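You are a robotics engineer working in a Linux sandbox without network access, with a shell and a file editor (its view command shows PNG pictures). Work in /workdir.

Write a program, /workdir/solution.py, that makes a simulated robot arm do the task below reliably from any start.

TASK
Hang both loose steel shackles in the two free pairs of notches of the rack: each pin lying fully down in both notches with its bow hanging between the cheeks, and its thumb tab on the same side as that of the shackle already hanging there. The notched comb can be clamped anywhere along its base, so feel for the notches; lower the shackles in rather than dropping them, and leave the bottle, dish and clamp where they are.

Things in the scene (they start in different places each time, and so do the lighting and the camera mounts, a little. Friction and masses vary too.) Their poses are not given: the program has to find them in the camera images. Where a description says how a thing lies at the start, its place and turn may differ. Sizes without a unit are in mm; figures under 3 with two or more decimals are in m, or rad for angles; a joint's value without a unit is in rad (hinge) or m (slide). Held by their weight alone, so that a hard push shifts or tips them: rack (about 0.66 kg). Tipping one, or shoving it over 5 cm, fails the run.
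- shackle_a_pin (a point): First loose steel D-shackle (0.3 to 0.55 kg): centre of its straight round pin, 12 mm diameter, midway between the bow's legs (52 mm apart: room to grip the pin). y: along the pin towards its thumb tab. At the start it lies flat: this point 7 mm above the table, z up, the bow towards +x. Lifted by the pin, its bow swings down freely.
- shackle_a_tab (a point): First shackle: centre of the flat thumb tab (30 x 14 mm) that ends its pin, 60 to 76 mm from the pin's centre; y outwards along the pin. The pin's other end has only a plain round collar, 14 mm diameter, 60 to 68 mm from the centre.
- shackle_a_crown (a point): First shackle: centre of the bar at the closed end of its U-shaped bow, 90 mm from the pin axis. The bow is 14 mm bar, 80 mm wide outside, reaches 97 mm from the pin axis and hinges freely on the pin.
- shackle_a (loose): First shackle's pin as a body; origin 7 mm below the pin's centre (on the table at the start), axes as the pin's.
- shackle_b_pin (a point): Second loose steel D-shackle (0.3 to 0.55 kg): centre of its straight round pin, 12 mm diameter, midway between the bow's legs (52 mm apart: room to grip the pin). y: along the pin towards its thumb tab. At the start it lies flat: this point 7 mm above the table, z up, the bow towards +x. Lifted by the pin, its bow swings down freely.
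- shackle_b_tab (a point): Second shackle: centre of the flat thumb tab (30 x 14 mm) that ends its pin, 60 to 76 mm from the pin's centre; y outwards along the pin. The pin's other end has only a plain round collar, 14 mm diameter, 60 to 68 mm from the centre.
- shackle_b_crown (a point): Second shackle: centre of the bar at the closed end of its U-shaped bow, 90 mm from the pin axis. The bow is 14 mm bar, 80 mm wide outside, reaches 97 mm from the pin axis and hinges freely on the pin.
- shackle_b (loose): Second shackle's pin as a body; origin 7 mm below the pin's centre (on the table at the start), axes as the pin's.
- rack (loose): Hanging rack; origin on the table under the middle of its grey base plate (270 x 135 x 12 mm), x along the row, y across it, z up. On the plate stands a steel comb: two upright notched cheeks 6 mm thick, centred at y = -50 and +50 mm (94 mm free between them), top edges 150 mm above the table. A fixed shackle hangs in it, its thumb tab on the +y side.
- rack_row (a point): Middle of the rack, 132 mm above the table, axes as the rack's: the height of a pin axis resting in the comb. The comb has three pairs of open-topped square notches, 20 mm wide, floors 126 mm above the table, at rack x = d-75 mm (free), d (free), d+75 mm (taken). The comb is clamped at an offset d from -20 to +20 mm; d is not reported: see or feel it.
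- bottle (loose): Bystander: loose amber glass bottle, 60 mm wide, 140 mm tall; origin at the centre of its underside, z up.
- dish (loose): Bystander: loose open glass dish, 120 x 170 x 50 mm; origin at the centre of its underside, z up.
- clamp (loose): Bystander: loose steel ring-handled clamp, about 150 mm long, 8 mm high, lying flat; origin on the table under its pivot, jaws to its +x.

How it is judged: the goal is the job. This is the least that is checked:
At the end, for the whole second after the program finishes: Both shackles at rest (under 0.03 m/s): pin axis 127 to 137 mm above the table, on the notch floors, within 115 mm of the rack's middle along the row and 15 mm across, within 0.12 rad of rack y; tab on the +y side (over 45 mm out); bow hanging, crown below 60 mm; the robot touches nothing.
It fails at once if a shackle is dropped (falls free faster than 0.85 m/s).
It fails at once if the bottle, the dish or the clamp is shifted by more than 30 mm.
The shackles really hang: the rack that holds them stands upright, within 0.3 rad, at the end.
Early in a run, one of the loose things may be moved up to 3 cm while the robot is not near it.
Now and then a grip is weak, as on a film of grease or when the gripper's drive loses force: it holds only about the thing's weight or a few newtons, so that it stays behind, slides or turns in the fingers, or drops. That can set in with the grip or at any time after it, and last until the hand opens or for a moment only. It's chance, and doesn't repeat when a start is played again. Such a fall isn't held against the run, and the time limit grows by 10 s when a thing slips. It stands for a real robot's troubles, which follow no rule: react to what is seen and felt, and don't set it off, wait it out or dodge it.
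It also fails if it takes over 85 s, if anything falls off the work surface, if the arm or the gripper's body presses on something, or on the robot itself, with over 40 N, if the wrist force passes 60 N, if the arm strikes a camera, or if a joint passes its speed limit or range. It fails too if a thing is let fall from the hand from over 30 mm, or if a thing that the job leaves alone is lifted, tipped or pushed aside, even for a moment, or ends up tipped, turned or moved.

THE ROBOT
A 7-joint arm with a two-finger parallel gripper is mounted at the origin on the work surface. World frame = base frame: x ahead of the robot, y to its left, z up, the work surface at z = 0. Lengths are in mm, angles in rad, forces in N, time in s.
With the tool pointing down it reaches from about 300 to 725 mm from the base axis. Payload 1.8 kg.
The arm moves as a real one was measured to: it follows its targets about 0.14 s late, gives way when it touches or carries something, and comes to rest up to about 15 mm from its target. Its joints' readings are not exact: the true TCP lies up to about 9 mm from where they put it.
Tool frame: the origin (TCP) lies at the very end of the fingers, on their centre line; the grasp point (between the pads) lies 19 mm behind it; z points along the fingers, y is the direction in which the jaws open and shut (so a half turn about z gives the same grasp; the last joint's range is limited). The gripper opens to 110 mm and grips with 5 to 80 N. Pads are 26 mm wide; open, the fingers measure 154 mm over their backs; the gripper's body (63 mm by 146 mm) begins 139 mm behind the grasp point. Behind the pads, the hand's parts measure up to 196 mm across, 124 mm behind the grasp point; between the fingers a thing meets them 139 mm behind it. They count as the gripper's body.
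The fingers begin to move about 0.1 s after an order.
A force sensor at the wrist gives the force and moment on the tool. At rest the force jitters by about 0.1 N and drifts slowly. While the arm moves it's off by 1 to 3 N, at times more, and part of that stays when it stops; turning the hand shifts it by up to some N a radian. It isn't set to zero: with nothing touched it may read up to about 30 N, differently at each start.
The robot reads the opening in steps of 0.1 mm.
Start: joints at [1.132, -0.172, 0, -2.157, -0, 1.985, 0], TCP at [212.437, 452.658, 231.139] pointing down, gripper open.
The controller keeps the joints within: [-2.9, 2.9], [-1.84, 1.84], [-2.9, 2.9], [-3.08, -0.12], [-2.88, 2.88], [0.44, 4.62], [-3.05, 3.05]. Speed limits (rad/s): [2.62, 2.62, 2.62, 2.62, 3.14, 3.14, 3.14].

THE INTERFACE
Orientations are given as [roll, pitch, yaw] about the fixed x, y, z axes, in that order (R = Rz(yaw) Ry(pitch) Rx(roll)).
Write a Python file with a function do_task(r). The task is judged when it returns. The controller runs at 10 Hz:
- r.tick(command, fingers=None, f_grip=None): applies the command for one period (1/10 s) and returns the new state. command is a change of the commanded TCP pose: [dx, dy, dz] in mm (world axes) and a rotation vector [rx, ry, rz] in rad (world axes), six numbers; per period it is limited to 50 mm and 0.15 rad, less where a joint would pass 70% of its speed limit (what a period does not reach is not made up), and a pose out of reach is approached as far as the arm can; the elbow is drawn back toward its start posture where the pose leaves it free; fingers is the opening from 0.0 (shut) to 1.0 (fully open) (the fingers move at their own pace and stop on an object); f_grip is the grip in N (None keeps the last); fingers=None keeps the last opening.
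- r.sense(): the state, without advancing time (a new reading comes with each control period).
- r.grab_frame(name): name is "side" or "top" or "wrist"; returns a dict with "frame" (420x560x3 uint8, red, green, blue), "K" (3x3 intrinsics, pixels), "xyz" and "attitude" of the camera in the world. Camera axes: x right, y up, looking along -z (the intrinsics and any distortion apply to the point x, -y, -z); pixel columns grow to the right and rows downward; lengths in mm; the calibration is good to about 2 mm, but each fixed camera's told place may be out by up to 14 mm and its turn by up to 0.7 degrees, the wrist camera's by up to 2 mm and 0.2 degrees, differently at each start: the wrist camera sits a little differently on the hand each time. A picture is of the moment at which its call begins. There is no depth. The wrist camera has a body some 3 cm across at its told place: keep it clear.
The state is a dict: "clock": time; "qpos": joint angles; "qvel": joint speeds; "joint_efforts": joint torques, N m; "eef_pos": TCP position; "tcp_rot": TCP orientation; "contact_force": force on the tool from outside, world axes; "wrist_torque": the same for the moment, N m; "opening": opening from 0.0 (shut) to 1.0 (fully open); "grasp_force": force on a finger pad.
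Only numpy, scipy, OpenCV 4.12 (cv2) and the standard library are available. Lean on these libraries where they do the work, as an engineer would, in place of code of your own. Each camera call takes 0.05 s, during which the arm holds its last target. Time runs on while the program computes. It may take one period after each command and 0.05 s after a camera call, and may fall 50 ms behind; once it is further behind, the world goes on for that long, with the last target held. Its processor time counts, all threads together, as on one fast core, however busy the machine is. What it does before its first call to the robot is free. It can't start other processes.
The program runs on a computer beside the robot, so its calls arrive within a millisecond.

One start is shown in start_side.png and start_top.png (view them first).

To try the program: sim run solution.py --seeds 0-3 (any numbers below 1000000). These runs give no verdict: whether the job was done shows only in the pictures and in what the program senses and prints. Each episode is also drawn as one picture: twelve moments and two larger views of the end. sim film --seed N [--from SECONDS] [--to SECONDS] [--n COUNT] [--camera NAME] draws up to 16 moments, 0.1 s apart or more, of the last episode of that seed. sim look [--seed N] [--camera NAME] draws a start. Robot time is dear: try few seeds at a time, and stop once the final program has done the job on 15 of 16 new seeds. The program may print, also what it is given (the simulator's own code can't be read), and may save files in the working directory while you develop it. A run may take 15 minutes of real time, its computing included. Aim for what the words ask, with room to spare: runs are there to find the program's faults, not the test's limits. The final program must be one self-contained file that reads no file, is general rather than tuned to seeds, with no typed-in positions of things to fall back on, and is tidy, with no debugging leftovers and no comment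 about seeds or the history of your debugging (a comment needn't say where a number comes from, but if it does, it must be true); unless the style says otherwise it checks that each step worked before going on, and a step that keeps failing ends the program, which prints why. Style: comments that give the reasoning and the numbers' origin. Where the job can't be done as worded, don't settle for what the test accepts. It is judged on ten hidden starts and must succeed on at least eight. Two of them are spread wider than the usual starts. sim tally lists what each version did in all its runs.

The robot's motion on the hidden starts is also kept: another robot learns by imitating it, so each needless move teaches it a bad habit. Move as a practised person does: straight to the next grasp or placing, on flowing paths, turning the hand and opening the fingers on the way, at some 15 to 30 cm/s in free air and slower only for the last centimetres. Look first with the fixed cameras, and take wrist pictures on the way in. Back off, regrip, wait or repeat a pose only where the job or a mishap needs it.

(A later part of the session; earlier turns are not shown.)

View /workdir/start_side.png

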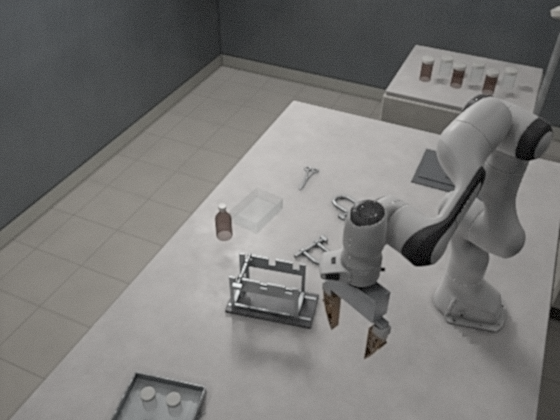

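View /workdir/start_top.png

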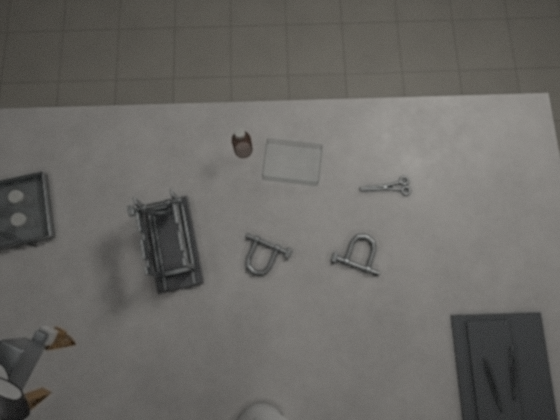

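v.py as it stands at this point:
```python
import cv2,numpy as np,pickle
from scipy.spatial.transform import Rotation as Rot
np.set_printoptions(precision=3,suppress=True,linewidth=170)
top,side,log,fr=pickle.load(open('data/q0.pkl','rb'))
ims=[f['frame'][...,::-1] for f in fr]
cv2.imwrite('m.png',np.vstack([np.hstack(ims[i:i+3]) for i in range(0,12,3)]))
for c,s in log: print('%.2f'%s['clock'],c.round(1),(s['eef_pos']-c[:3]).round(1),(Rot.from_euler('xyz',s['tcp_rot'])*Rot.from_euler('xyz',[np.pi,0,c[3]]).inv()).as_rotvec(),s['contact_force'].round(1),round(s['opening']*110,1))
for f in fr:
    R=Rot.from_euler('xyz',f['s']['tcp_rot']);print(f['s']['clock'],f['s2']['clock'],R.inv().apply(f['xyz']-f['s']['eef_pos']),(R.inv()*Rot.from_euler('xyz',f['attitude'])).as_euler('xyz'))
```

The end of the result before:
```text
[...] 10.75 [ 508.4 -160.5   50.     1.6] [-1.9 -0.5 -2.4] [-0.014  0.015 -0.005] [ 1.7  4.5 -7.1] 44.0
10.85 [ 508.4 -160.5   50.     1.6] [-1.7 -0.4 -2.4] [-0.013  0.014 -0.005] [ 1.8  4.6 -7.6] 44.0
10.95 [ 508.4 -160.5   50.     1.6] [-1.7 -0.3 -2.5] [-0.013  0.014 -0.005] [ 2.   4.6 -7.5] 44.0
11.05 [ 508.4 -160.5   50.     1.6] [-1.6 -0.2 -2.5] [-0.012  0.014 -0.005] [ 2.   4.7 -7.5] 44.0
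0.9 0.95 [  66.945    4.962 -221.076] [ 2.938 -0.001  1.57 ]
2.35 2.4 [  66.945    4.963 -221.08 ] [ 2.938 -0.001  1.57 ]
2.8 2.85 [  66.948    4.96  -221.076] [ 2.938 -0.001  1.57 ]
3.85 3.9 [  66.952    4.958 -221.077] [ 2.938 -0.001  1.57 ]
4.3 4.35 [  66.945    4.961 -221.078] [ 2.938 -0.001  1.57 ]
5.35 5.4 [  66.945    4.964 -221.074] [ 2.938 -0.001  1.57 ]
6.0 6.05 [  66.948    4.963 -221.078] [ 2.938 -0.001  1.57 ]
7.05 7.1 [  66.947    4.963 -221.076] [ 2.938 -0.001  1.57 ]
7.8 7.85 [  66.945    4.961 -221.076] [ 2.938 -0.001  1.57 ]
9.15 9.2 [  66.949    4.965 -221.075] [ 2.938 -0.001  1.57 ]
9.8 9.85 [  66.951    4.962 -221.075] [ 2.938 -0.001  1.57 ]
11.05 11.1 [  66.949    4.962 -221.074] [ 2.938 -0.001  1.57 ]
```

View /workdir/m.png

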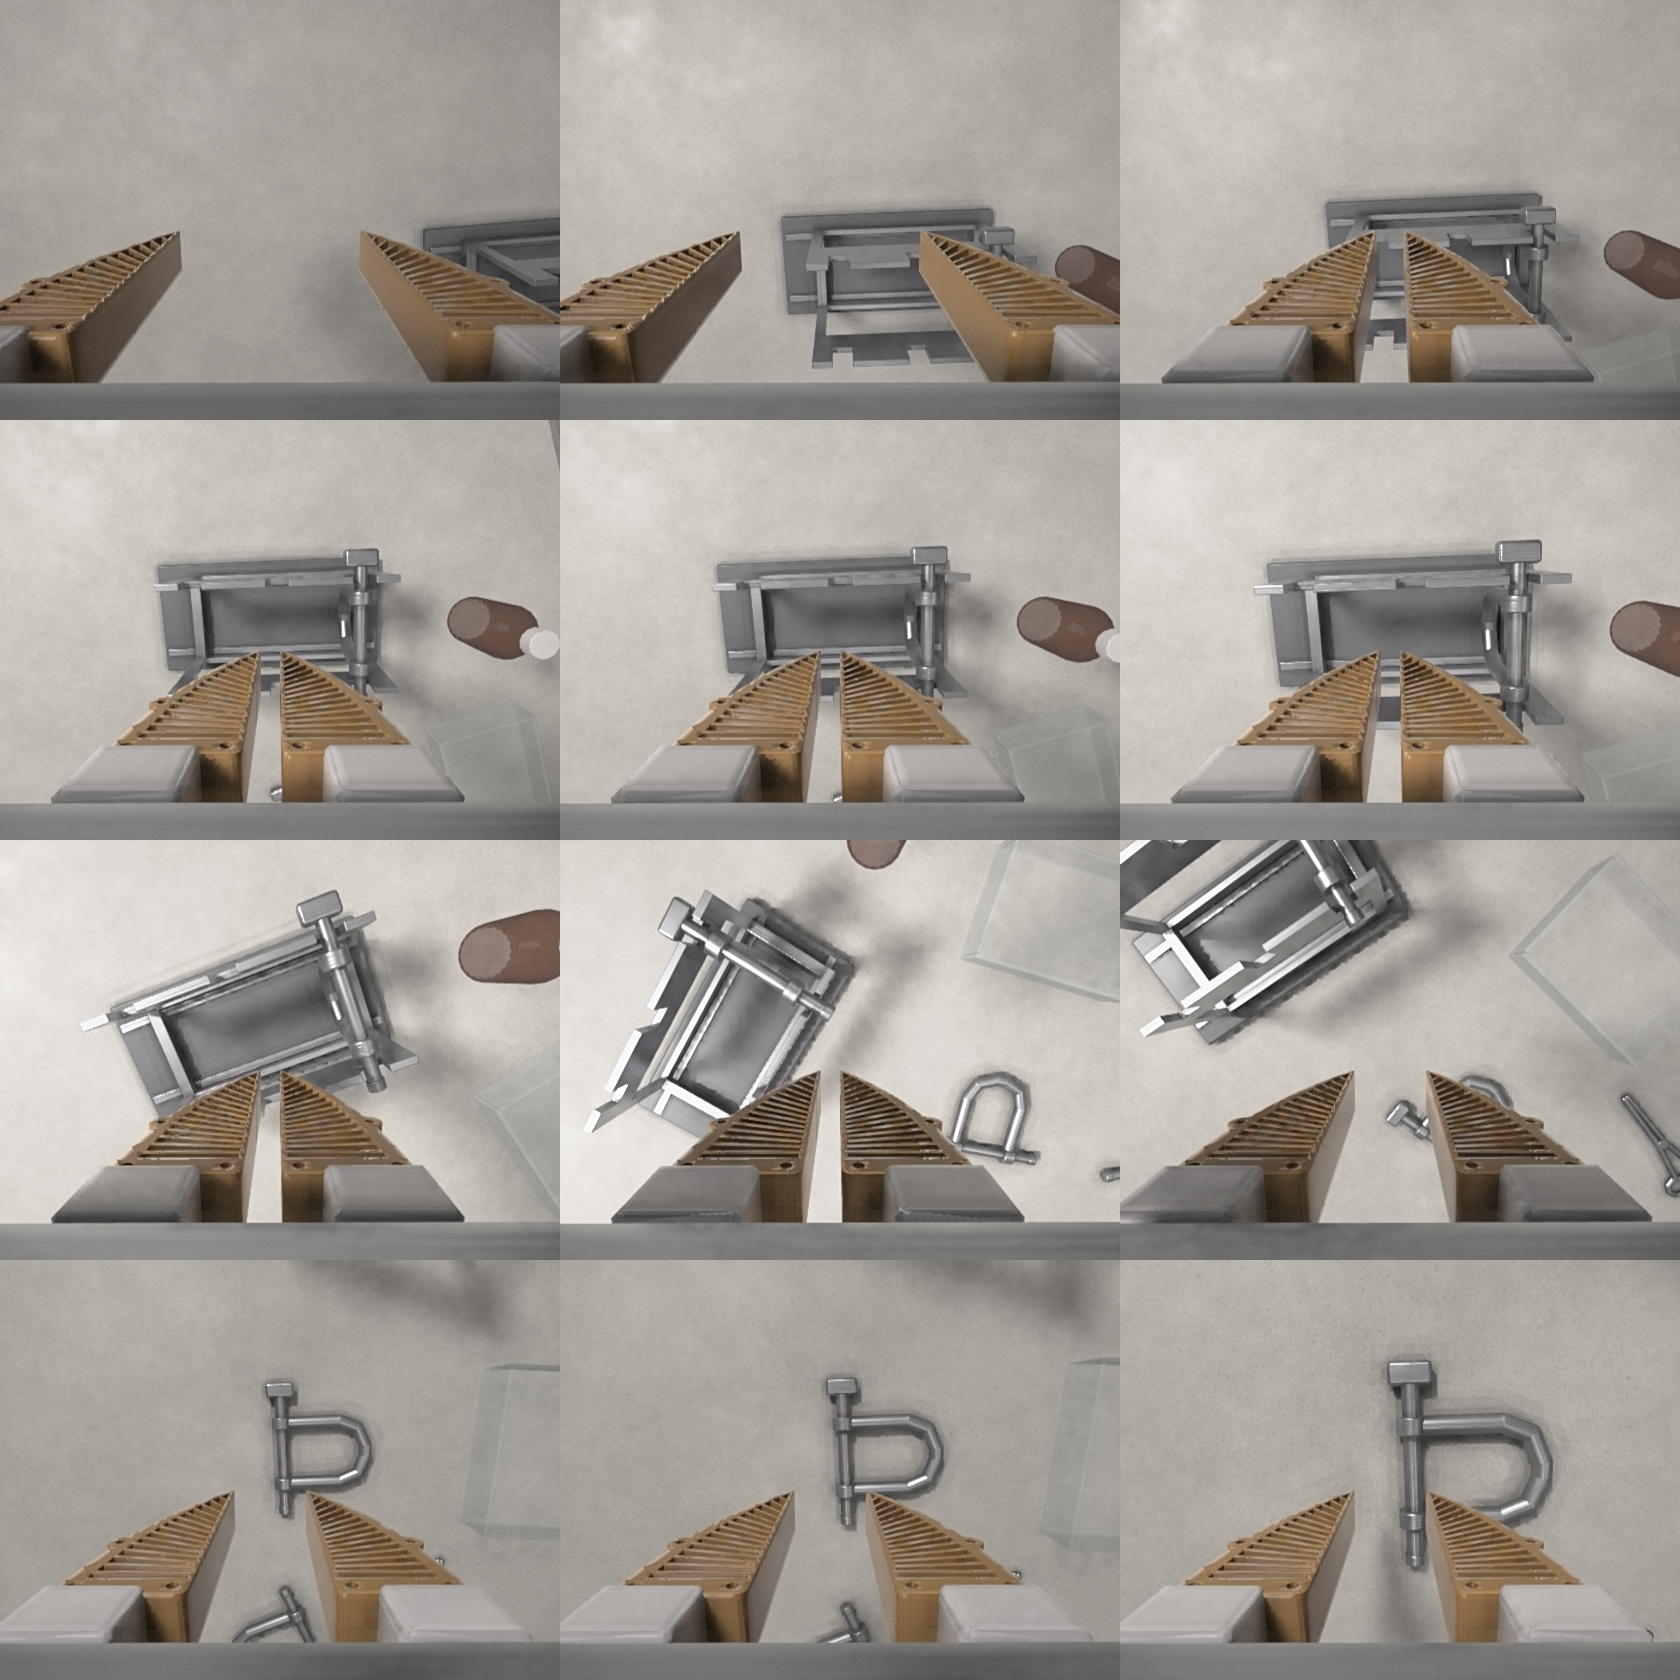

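```bash
cd /workdir; cat > v.py <<'E'
import cv2,numpy as np,pickle
top,side,log,fr=pickle.load(open('data/q0.pkl','rb'))
def z(f,x,y,w=320,h=260,k=3): return cv2.resize(f['frame'][y:y+h,x:x+w,::-1],None,fx=k,fy=k,interpolation=cv2.INTER_CUBIC)
cv2.imwrite('m.png',np.vstack([np.hstack([z(fr[1],200,150),z(fr[7],0,40)]),np.hstack([z(fr[11],200,80),z(side,170,210,160,130,6)])]))
E
python3 v.py
```

View /workdir/m.png

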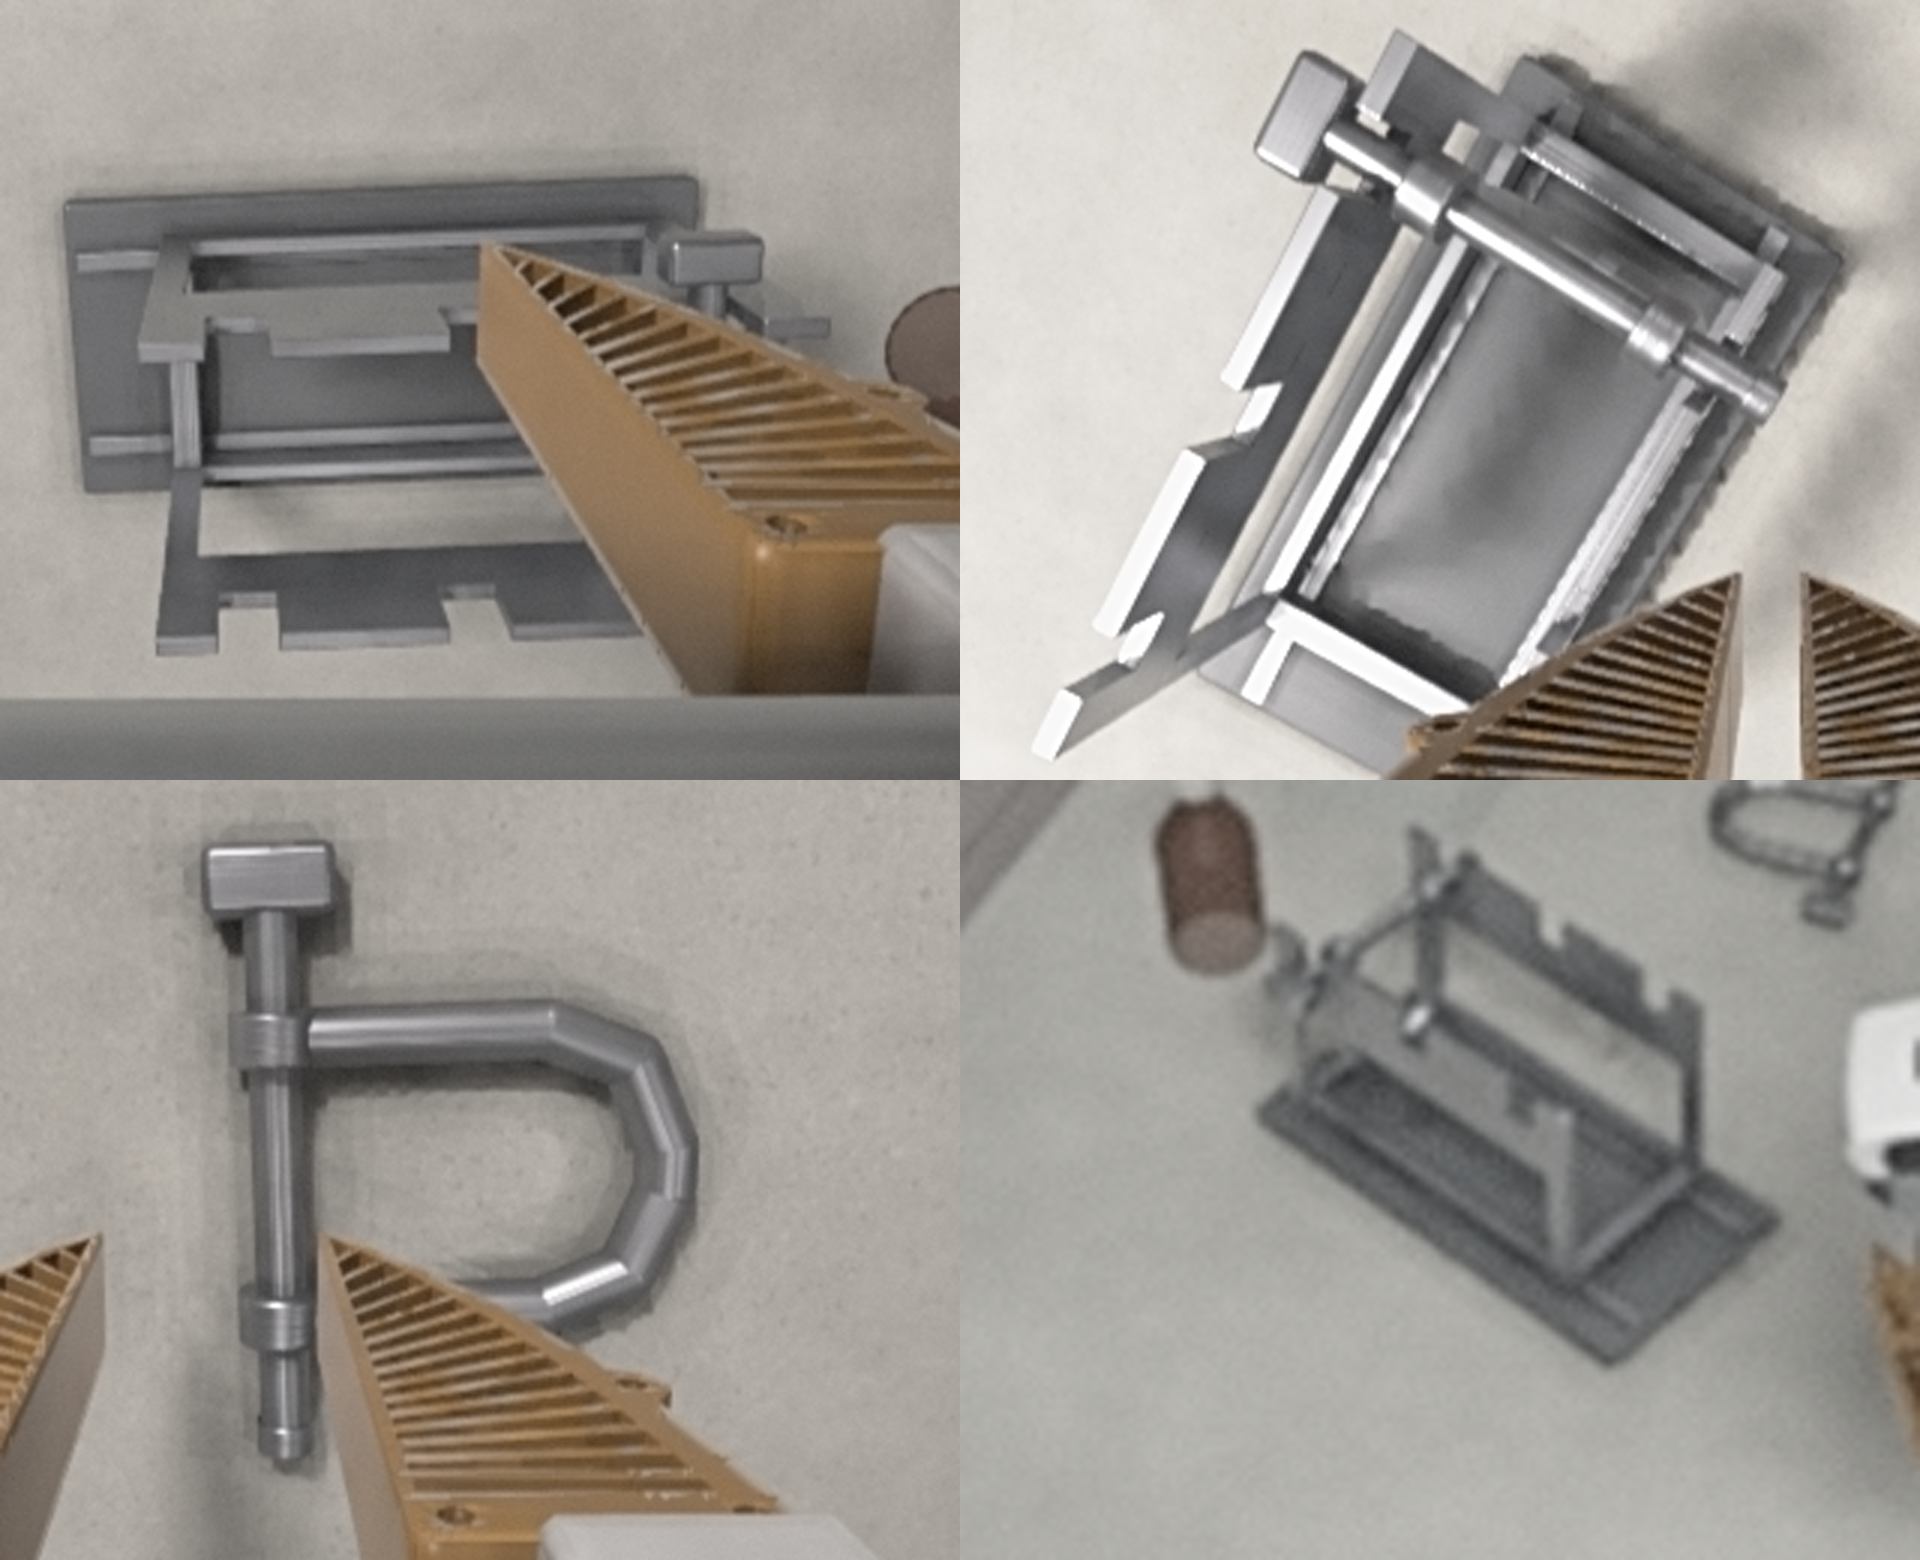

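```bash
cd /workdir; cat > v.py <<'E'
import cv2,numpy as np,pickle
from scipy.spatial.transform import Rotation as Rot
from scipy.optimize import least_squares
np.set_printoptions(precision=3,suppress=True,linewidth=170)
top,side,log,fr=pickle.load(open('data/q0.pkl','rb'))
def proj(f,P):
    c=Rot.from_euler('xyz',f['attitude']).inv().apply(P-f['xyz']);K=f['K']
    return np.c_[K[0,2]+K[0,0]*c[:,0]/-c[:,2],K[1,2]+K[1,1]*c[:,1]/c[:,2]]
def W(p,P): return Rot.from_euler('z',p[3]).apply(P)+p[:3]
A=[((-85,53,150),(203,343)),((-85,47,150),(203,358)),((-65,53,150),(272,341)),((-65,47,150),(272,355)),((-10,53,150),(449,335)),((-10,47,150),(449,349)),((-85,-47,150),(217,636)),((-85,-53,150),(217,652)),((-65,-47,150),(280,633)),((-65,-53,150),(280,649)),((-10,-53,150),(449,642)),((10,-53,150),(512,640))]
B=[((-85,53,150),(1060-960,688)),((-85,47,150),(1082-960,700)),((-65,53,150),(1093-960,625)),((-65,47,150),(1115-960,637)),((-10,53,150),(1183-960,448)),((-10,47,150),(1204-960,458)),((10,53,150),(1221-960,378)),((10,47,150),(1241-960,389)),((65,53,150),(1320-960,187)),((85,53,150),(1357-960,110))]
out=[]
for f,AA,o in((fr[1],A,(200,150)),(fr[7],B,(0,40))):
    P=np.array([a[0] for a in AA],float);U=(np.array([a[1] for a in AA])+.5)/3-.5+o
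    s=least_squares(lambda p:(proj(f,W(p,P))-U).ravel(),[600,160,0,-.4]);print(s.x,s.fun.std())
    p=s.x
    g=np.mgrid[0:600,0:900].astype(float)/3
    for y in((-47,) if f is fr[1] else (47,)):
        Q=np.c_[g[1].ravel()-150,np.full(g[0].size,y),175-g[0].ravel()]
        m=proj(f,W(p,Q)).reshape(600,900,2).astype('f4');im=cv2.remap(f['frame'][...,::-1],m,None,cv2.INTER_CUBIC)
        for z in range(0,160,10): cv2.line(im,(0,(175-z)*3),(900 if z%50==0 else 250,(175-z)*3),(0,255,0));cv2.putText(im,str(z),(0,(175-z)*3),0,.5,(0,0,255))
        for x in range(-140,150,20):cv2.line(im,((x+150)*3,0),((x+150)*3,600),(255,255,0));cv2.putText(im,str(x),((x+150)*3,15),0,.5,(0,0,255))
        Q=np.c_[g[1].ravel()-170,100-g[0].ravel(),np.full(g[0].size,12)]
        m=proj(f,W(p,Q)).reshape(600,900,2).astype('f4');i2=cv2.remap(f['frame'][...,::-1],m,None,cv2.INTER_CUBIC)
        for z in range(-80,90,20): cv2.line(i2,(0,(100-z)*3),(900,(100-z)*3),(0,255,0));cv2.putText(i2,str(z),(0,(100-z)*3),0,.5,(0,0,255))
        for x in range(-160,150,20):cv2.line(i2,((x+170)*3,0),((x+170)*3,600),(255,255,0));cv2.putText(i2,str(x),((x+170)*3,15),0,.5,(0,0,255))
        out.append(np.hstack([im,i2]))
cv2.imwrite('m.png',np.vstack(out))
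f=fr[11];R=Rot.from_euler('xyz',f['s']['tcp_rot'])
print(proj(f,R.apply([[13,22,0],[13,-22,0],[-13,22,0],[-13,-22,0]])+f['s']['eef_pos']), (np.array([[100,1235-780],[322,1235-780],[103,1350-780],[320,1345-780]])+.5)/3-.5+(200,80))
E
python3 v.py
```

View /workdir/m.png

```text
[606.202 160.798   3.17   -0.337] 0.48373624985606284
[606.207 161.959   3.995  -0.338] 0.4560367771492884
[[306.524 228.394]
 [234.725 228.329]
 [305.86  268.708]
 [235.684 268.638]] [[233.    231.333]
 [307.    231.333]
 [234.    269.667]
 [306.333 268.   ]]
```

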